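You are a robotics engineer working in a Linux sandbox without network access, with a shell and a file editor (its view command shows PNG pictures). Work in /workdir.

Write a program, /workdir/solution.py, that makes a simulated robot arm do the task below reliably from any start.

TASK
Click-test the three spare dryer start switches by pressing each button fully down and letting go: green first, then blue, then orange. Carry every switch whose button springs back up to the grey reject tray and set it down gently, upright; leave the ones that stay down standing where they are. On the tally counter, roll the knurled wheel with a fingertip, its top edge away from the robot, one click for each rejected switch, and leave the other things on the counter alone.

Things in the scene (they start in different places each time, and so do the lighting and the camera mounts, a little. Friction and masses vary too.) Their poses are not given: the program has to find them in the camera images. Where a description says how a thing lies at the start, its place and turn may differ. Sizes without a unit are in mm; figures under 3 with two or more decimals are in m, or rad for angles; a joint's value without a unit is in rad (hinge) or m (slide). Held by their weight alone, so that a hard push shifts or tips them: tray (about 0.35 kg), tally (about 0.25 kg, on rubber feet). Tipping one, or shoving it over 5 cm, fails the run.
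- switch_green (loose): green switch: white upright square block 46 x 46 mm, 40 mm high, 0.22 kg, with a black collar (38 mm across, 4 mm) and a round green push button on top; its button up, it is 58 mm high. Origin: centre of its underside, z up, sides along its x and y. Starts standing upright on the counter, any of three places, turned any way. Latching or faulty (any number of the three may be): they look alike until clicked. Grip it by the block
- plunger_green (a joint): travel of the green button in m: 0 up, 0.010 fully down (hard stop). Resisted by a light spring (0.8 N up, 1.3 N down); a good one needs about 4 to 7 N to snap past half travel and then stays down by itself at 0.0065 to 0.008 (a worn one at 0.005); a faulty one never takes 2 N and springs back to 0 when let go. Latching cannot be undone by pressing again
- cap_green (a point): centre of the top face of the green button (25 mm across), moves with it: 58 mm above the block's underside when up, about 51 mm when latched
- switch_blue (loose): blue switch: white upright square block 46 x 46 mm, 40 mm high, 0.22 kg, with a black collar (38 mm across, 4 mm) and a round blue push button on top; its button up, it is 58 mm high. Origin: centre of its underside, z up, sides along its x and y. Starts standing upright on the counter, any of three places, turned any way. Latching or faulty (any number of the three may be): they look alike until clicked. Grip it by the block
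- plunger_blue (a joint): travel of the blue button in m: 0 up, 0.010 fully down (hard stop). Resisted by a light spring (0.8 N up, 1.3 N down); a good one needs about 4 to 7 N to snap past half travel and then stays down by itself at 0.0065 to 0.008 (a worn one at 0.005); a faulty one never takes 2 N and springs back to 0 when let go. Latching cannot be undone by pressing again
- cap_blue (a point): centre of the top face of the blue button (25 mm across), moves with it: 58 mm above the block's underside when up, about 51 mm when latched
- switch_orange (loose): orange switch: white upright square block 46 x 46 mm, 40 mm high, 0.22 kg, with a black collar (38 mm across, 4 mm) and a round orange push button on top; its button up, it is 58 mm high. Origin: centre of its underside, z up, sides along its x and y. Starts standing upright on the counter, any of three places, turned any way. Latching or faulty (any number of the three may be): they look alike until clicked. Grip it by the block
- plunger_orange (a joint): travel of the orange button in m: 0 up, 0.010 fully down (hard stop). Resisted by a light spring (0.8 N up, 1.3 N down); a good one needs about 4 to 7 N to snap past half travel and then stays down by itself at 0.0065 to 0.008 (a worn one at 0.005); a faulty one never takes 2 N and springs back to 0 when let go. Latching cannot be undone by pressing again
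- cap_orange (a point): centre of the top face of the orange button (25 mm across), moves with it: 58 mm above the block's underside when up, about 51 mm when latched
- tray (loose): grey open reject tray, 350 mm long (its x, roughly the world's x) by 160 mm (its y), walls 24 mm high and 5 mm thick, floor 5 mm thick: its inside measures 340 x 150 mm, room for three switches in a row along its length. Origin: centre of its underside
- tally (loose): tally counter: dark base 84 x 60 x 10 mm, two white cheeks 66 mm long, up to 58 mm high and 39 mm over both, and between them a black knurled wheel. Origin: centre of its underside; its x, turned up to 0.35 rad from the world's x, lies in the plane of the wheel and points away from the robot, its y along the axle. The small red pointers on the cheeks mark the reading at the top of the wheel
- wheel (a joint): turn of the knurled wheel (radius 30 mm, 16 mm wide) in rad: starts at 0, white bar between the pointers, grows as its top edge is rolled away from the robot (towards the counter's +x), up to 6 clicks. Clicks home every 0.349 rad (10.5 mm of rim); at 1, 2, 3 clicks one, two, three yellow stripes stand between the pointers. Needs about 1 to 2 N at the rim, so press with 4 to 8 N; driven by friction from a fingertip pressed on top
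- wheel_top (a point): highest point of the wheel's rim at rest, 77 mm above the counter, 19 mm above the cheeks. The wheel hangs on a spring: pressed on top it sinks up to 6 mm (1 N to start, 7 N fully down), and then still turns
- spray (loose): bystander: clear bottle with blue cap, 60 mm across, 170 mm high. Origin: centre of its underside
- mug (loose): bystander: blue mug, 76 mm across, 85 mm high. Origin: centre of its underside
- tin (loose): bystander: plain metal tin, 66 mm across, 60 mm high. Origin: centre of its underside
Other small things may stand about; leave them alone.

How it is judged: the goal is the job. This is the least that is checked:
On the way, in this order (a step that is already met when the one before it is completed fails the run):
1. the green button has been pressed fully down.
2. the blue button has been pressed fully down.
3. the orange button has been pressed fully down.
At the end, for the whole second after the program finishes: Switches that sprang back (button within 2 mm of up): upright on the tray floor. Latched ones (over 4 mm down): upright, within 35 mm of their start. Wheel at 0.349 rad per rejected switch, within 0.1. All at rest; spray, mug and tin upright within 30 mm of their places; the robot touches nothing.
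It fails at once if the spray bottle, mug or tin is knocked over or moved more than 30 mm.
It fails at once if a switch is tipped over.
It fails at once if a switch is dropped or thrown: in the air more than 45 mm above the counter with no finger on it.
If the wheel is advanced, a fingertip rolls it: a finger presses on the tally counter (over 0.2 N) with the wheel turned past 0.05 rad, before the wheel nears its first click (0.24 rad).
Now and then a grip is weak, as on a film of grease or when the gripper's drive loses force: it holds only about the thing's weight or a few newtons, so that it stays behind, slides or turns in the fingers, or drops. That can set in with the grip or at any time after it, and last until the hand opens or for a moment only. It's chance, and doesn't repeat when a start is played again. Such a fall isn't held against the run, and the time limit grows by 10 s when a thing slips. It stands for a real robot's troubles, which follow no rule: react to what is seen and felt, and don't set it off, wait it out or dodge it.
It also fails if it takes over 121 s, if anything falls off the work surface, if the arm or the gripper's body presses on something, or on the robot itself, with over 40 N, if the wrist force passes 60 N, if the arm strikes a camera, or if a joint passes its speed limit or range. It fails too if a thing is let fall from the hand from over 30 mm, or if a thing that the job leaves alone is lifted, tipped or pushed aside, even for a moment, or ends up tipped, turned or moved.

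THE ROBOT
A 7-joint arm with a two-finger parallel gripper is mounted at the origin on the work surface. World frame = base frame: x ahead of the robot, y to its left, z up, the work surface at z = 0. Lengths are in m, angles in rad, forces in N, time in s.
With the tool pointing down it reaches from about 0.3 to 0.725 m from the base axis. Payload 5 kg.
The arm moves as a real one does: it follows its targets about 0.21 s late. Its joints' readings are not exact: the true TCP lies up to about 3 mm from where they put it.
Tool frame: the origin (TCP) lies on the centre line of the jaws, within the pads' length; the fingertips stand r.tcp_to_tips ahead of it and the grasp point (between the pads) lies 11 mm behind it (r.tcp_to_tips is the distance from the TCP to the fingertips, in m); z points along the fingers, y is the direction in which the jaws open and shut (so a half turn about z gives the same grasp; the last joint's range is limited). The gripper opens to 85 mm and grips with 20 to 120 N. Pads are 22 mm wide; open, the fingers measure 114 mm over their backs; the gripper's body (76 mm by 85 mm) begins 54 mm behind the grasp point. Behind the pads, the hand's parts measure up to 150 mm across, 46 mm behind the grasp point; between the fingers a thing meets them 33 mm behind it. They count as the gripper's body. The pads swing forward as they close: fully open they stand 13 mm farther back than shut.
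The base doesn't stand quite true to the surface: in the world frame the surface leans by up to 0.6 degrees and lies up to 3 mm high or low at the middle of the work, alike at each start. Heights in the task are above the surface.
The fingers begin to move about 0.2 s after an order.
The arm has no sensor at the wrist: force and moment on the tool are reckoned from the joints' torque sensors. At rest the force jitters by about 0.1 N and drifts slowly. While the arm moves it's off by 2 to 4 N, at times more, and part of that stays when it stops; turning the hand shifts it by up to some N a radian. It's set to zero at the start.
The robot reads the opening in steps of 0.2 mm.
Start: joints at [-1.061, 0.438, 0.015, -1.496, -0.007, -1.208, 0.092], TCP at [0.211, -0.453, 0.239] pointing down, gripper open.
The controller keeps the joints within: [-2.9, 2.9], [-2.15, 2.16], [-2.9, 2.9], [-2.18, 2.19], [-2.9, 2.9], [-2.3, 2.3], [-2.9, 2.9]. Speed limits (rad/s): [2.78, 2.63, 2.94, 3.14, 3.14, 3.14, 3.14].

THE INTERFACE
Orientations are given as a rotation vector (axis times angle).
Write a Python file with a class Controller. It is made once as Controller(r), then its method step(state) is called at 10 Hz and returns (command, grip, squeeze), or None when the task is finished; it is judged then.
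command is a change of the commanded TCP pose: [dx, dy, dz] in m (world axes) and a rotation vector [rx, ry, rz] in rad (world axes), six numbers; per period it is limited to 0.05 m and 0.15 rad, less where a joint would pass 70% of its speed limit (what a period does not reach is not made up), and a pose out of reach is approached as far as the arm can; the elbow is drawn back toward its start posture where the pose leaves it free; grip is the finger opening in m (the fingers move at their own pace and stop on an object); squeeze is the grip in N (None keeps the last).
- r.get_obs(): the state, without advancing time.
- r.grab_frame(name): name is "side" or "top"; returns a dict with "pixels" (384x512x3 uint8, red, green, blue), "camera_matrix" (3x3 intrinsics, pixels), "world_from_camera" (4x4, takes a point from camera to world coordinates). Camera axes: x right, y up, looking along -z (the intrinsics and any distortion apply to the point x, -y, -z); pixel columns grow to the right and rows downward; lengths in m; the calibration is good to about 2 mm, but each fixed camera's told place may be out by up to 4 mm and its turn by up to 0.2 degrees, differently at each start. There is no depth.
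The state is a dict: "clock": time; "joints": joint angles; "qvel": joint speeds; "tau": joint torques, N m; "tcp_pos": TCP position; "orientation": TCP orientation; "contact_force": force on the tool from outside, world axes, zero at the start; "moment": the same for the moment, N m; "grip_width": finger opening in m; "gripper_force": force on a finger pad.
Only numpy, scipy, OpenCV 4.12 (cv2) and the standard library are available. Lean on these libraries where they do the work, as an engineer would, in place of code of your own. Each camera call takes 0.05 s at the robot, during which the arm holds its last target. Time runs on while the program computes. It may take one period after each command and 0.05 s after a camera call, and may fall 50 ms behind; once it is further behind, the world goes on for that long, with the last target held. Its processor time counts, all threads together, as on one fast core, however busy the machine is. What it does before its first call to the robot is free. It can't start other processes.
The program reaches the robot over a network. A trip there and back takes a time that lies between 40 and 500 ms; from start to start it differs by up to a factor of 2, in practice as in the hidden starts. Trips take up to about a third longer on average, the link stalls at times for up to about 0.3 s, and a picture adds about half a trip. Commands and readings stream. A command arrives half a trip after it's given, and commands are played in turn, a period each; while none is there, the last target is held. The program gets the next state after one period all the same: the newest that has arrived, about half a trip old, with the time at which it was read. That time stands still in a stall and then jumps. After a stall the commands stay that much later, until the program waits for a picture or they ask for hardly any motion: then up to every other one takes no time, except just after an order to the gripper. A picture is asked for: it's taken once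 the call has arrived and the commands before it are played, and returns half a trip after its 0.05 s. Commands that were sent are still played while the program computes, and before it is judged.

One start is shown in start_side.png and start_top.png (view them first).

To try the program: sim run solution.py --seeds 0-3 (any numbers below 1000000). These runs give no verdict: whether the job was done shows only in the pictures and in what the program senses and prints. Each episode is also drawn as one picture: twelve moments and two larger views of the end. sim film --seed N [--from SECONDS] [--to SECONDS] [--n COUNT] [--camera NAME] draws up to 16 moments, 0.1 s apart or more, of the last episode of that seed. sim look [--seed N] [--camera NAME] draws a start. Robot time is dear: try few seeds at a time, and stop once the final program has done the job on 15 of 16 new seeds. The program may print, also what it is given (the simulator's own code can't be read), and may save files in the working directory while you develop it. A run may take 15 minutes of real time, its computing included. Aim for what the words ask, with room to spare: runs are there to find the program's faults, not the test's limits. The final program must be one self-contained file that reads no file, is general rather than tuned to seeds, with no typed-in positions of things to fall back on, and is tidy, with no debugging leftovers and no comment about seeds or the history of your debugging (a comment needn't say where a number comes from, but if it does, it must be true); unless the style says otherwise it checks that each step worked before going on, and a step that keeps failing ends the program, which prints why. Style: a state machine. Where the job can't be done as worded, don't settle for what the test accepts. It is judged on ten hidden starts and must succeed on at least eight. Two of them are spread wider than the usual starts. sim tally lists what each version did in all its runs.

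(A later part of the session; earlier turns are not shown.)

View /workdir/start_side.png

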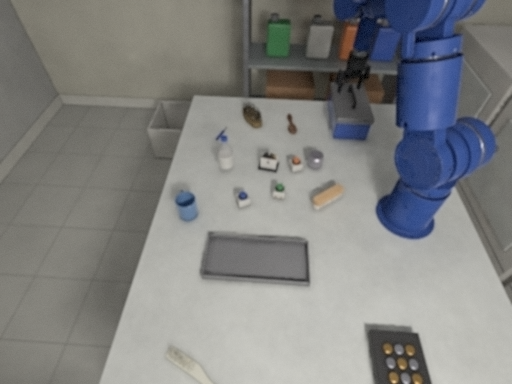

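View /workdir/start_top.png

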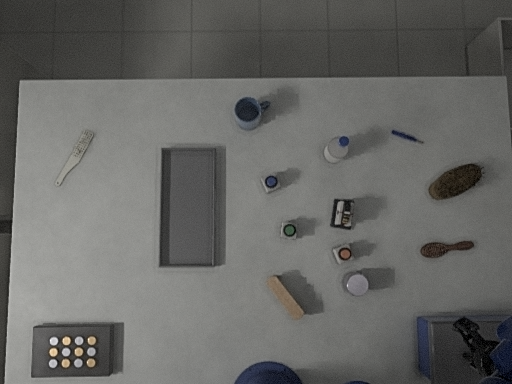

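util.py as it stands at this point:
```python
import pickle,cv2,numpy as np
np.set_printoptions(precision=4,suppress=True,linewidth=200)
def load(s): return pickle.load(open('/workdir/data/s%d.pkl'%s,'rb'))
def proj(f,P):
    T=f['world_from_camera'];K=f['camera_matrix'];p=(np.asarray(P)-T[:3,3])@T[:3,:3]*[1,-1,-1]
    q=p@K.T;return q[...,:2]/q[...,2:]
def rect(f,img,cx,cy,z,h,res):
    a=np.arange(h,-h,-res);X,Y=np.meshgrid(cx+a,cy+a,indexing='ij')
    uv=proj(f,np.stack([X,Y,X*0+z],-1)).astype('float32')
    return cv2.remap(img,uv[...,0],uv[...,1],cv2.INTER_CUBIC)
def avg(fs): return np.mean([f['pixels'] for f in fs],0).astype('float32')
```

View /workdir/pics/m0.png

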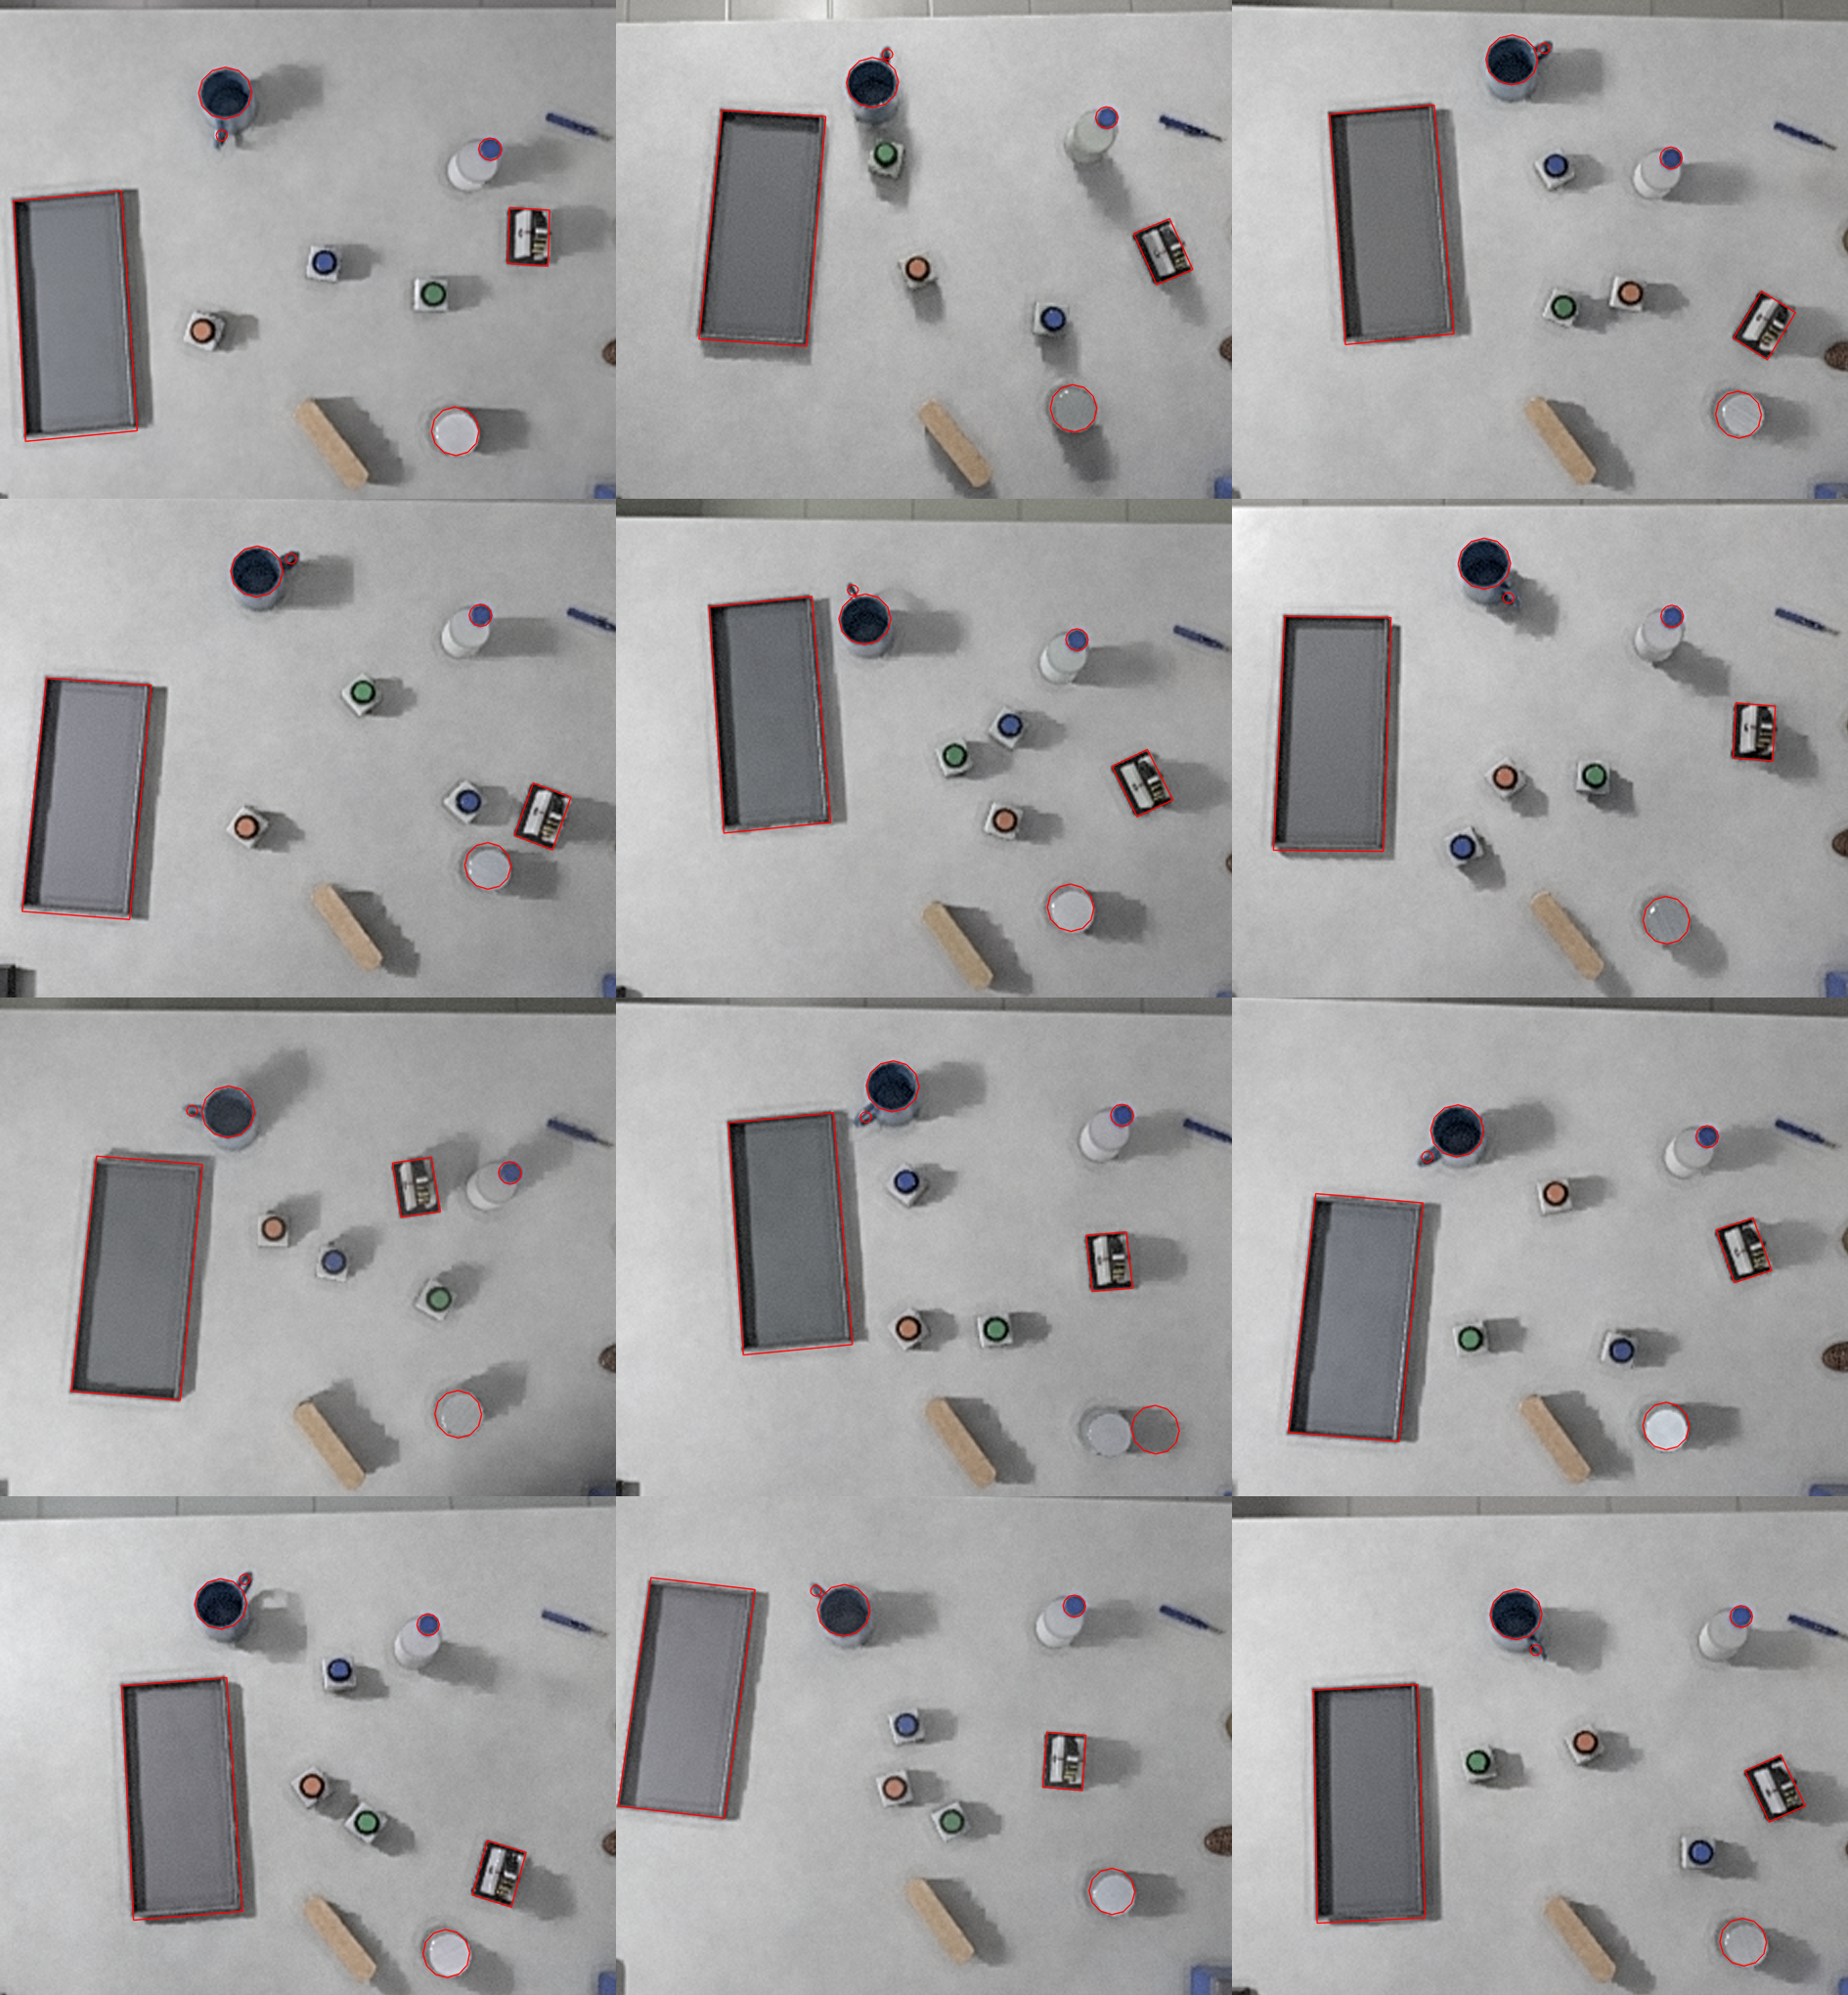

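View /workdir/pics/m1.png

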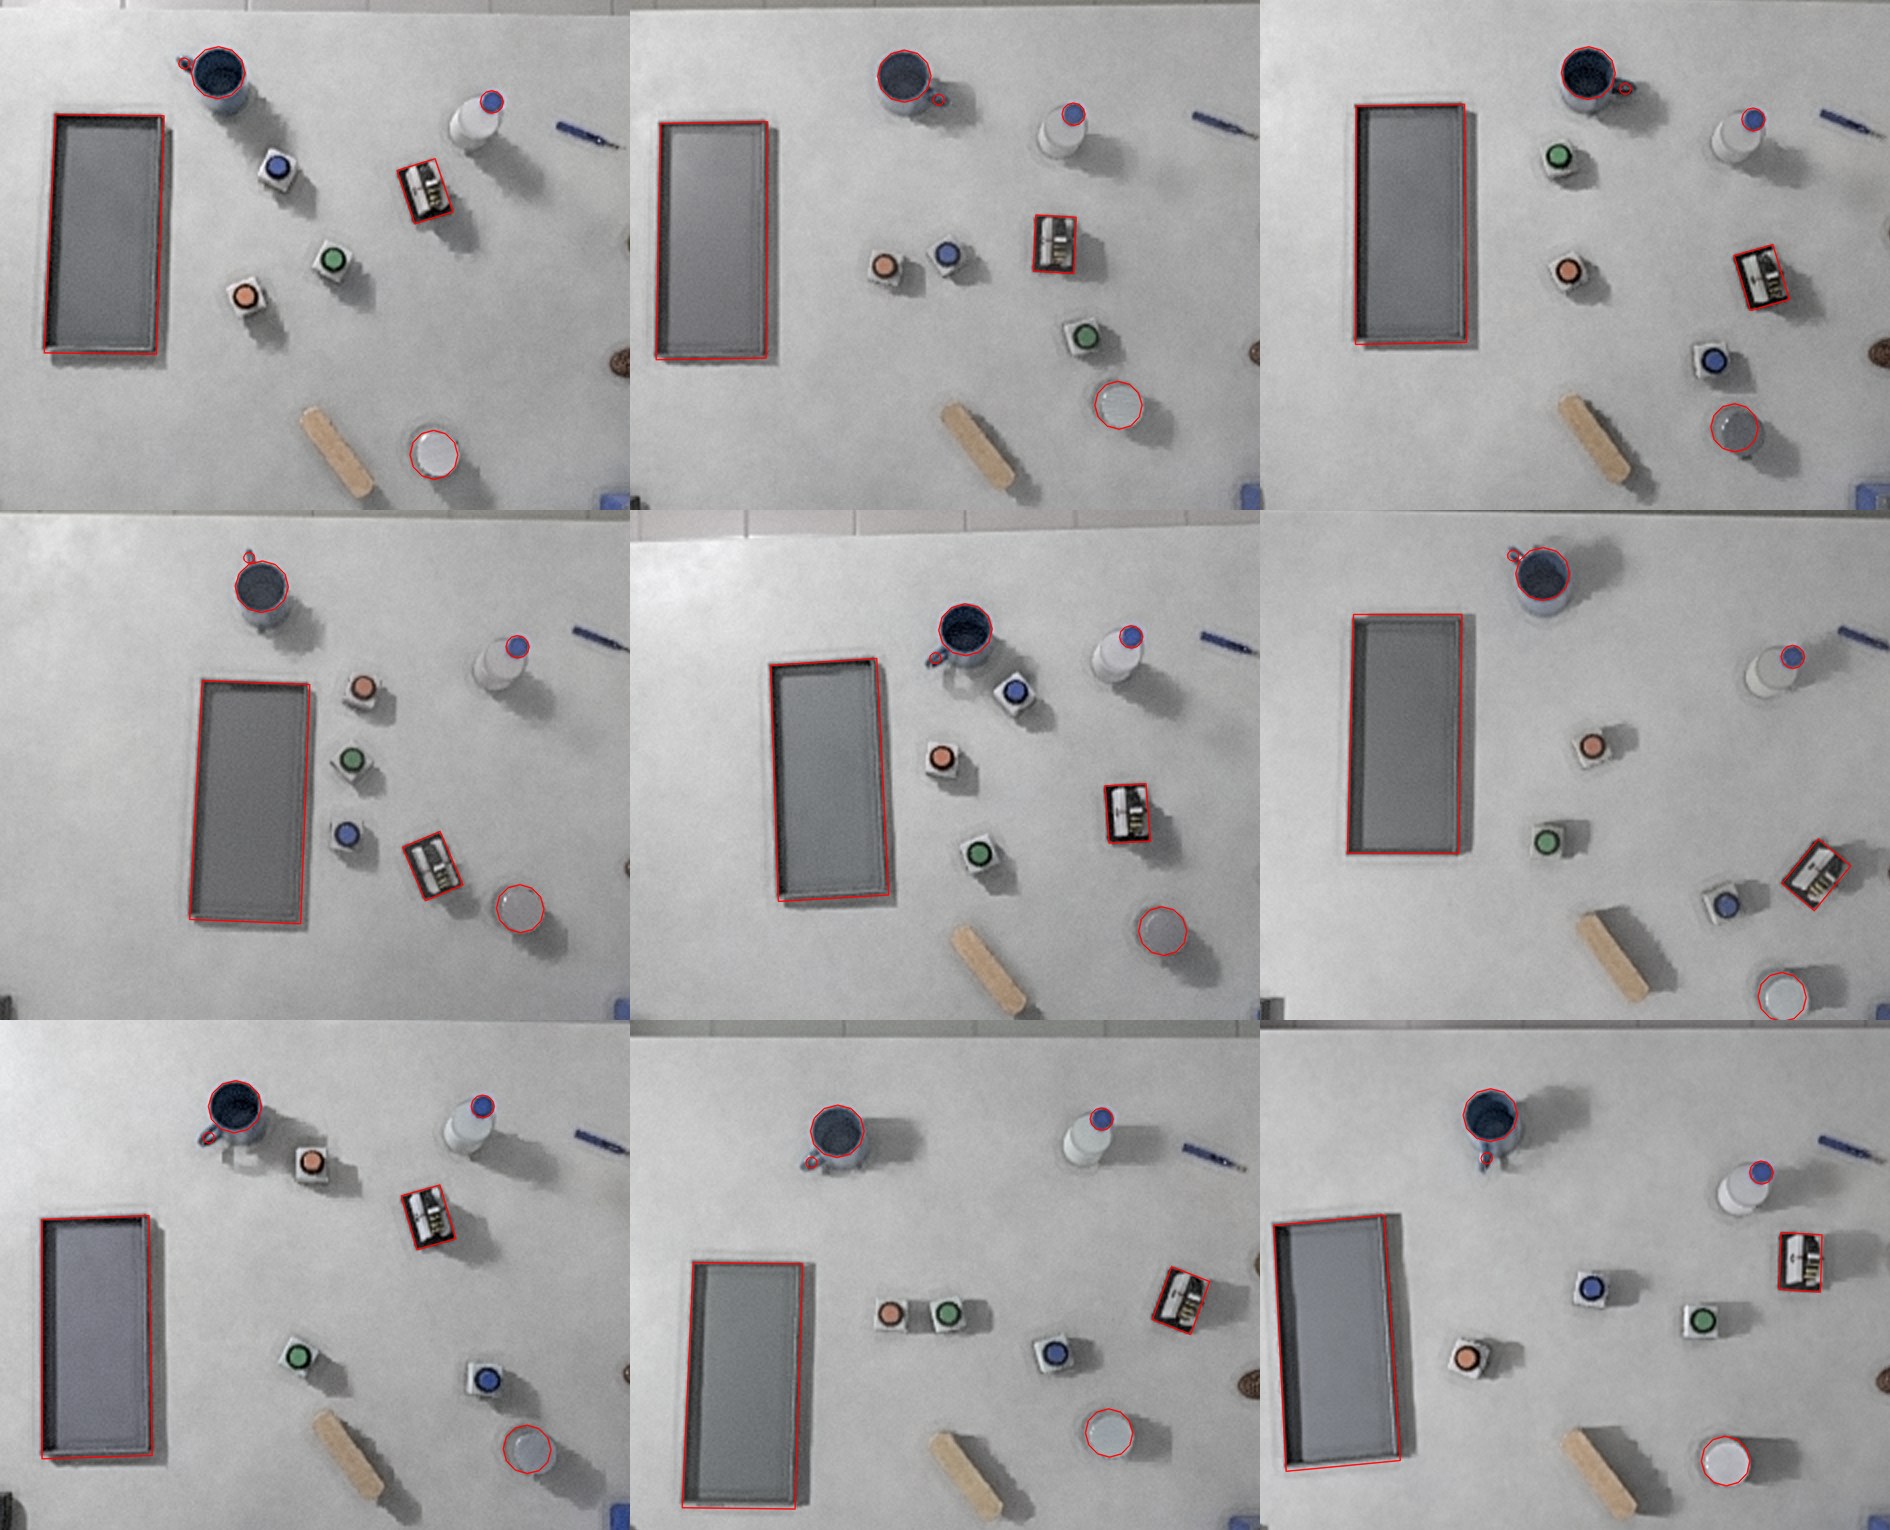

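```bash
cd /workdir; cp vis.py exp.py; cat >> exp.py <<'E'
import pickle
def down(yaw): return Rotation.from_euler('z',yaw)*Rotation.from_euler('x',np.pi)
class Controller:
    def __init__(s,r):
        s.r=r;s.g=s.main();s.log=[];s.tag='';s.grip=0.0;s.pics=[]
    def step(s,st):
        s.st=st
        try: c=next(s.g)
        except StopIteration:
            pickle.dump((s.log,s.pics),open('/workdir/data/exp.pkl','wb'));return None
        s.log.append((s.tag,s.p.copy(),dict(st)))
        return c,s.grip,40
    def to(s,p,yaw=None):
        R=s.R if yaw is None else down(yaw)
        c=np.r_[p-s.p,(R*s.R.inv()).as_rotvec()];s.p=np.array(p);s.R=R
        if yaw is not None:s.yaw=yaw
        return c
    def move(s,p,yaw=None,v=.3):
        p0=s.p.copy();y0=s.yaw;yaw=y0 if yaw is None else yaw;p=np.array(p)
        n=int(np.ceil(max(np.linalg.norm(p-p0)/v*15,abs(yaw-y0)*15,3)))
        for i in range(1,n+1):
            u=i/n;u=u*u*(3-2*u);yield s.to(p0+(p-p0)*u,y0+(yaw-y0)*u)
    def wait(s,n):
        for i in range(n): yield np.zeros(6)
    def probe(s,v,F,zmin):
        f0=s.st['contact_force'][2]
        while s.p[2]>zmin and s.st['contact_force'][2]-f0<F: yield s.to(s.p-[0,0,v/10])
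    def main(s):
        d={n:[s.r.grab_frame(n)] for n in ('top','side')};s.pics.append(d)
        top=View('top',d['top']);side=View('side',d['side'])
        sw=[fit_switch(top,side,spot_button(top,c)[0]) for c in COLOURS]
        ta,ta2=find_tally(top,side,[p[0][:2] for p in sw])
        s.p=s.st['tcp_pos'].copy();s.R=Rotation.from_rotvec(s.st['orientation']);m=s.R.as_matrix();s.yaw=np.arctan2(m[1,0],m[0,0])
        home=s.p.copy()
        for i,(p,p2) in enumerate(sw):
            xy=p[:2]*.65+p2*.35;s.tag='move'
            yield from s.move([*xy,.2 if i==0 else .1],0)
            yield from s.move([*xy,.078]);yield from s.wait(6)
            s.tag='press%d'%i
            yield from s.probe(.008,12,.048);yield from s.wait(6)
            yield from s.move([*xy,.075],v=.03);yield from s.wait(3)
            if i==0:
                yield from s.probe(.004,10,.048);yield from s.wait(3)
            s.tag='move'
            yield from s.move([*xy,.1])
        xy=ta[:2]*.65+ta2*.35;u=turn(ta[2])[:,0];xy=xy-u*.005
        yield from s.move([*xy,.11],ta[2]);yield from s.move([*xy,.095]);yield from s.wait(6)
        s.tag='wheel'
        yield from s.probe(.005,5,.074);yield from s.wait(8)
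        yield from s.move(s.p+[*(u*.0105),0],v=.012);yield from s.wait(8)
        yield from s.move([*s.p[:2],.1],v=.04);s.tag='move'
        yield from s.move([*s.p[:2],.22]);yield from s.move([.35,-.4,.25]);yield from s.wait(3)
        s.pics.append({n:[s.r.grab_frame(n)] for n in ('top','side')})
        print(read_wheel(View('top',s.pics[-1]['top']),ta))
E
sim run exp.py --seeds 0; cat > pl.py <<'E'
from util import *
log,pics=pickle.load(open('data/exp.pkl','rb'))
for i,(t,p,s) in enumerate(log):
    if t!='move' or i<45: print(i,t,'%.2f'%s['clock'],'%.1f'%(p[2]*1e3),'%.2f'%(s['tcp_pos'][2]*1e3),((s['tcp_pos']-p)[:2]*1e3).round(1),s['contact_force'].round(1),s['moment'].round(2),'%.4f %.1f'%(s['grip_width'],s['gripper_force']))
E
python3 -c "import matplotlib" ; python3 pl.py | cut -c1-110; ls -t pics | head -3
```

```text
seed 0: stopped at 8.71 s: the force at the wrist passed 60 N (8.71 s, 0.33 s of it while the program computed)
  peaks (forces smoothed over 0.04 s; joint_speed as a share of its limit): {'wrist_N': 60.88, 'joint_speed': 0.17}
  printed:
        [0.82 0.65 0.45 0.33 0.32 0.3  0.3  0.28] [0.82 0.33 0.32]
seed 0 drawn, picture: /workdir/pics/film_21_0.png
1 run
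film_21_0.png
m1.png
m0.png
Traceback (most recent call last):
  File "<string>", line 1, in <module>
    import matplotlib
ModuleNotFoundError: No module named 'matplotlib'
Traceback (most recent call last):
  File "/workdir/pl.py", line 2, in <module>
    log,pics=pickle.load(open('data/exp.pkl','rb'))
                         ~~~~^^^^^^^^^^^^^^^^^^^^^
FileNotFoundError: [Errno 2] No such file or directory: 'data/exp.pkl'
```

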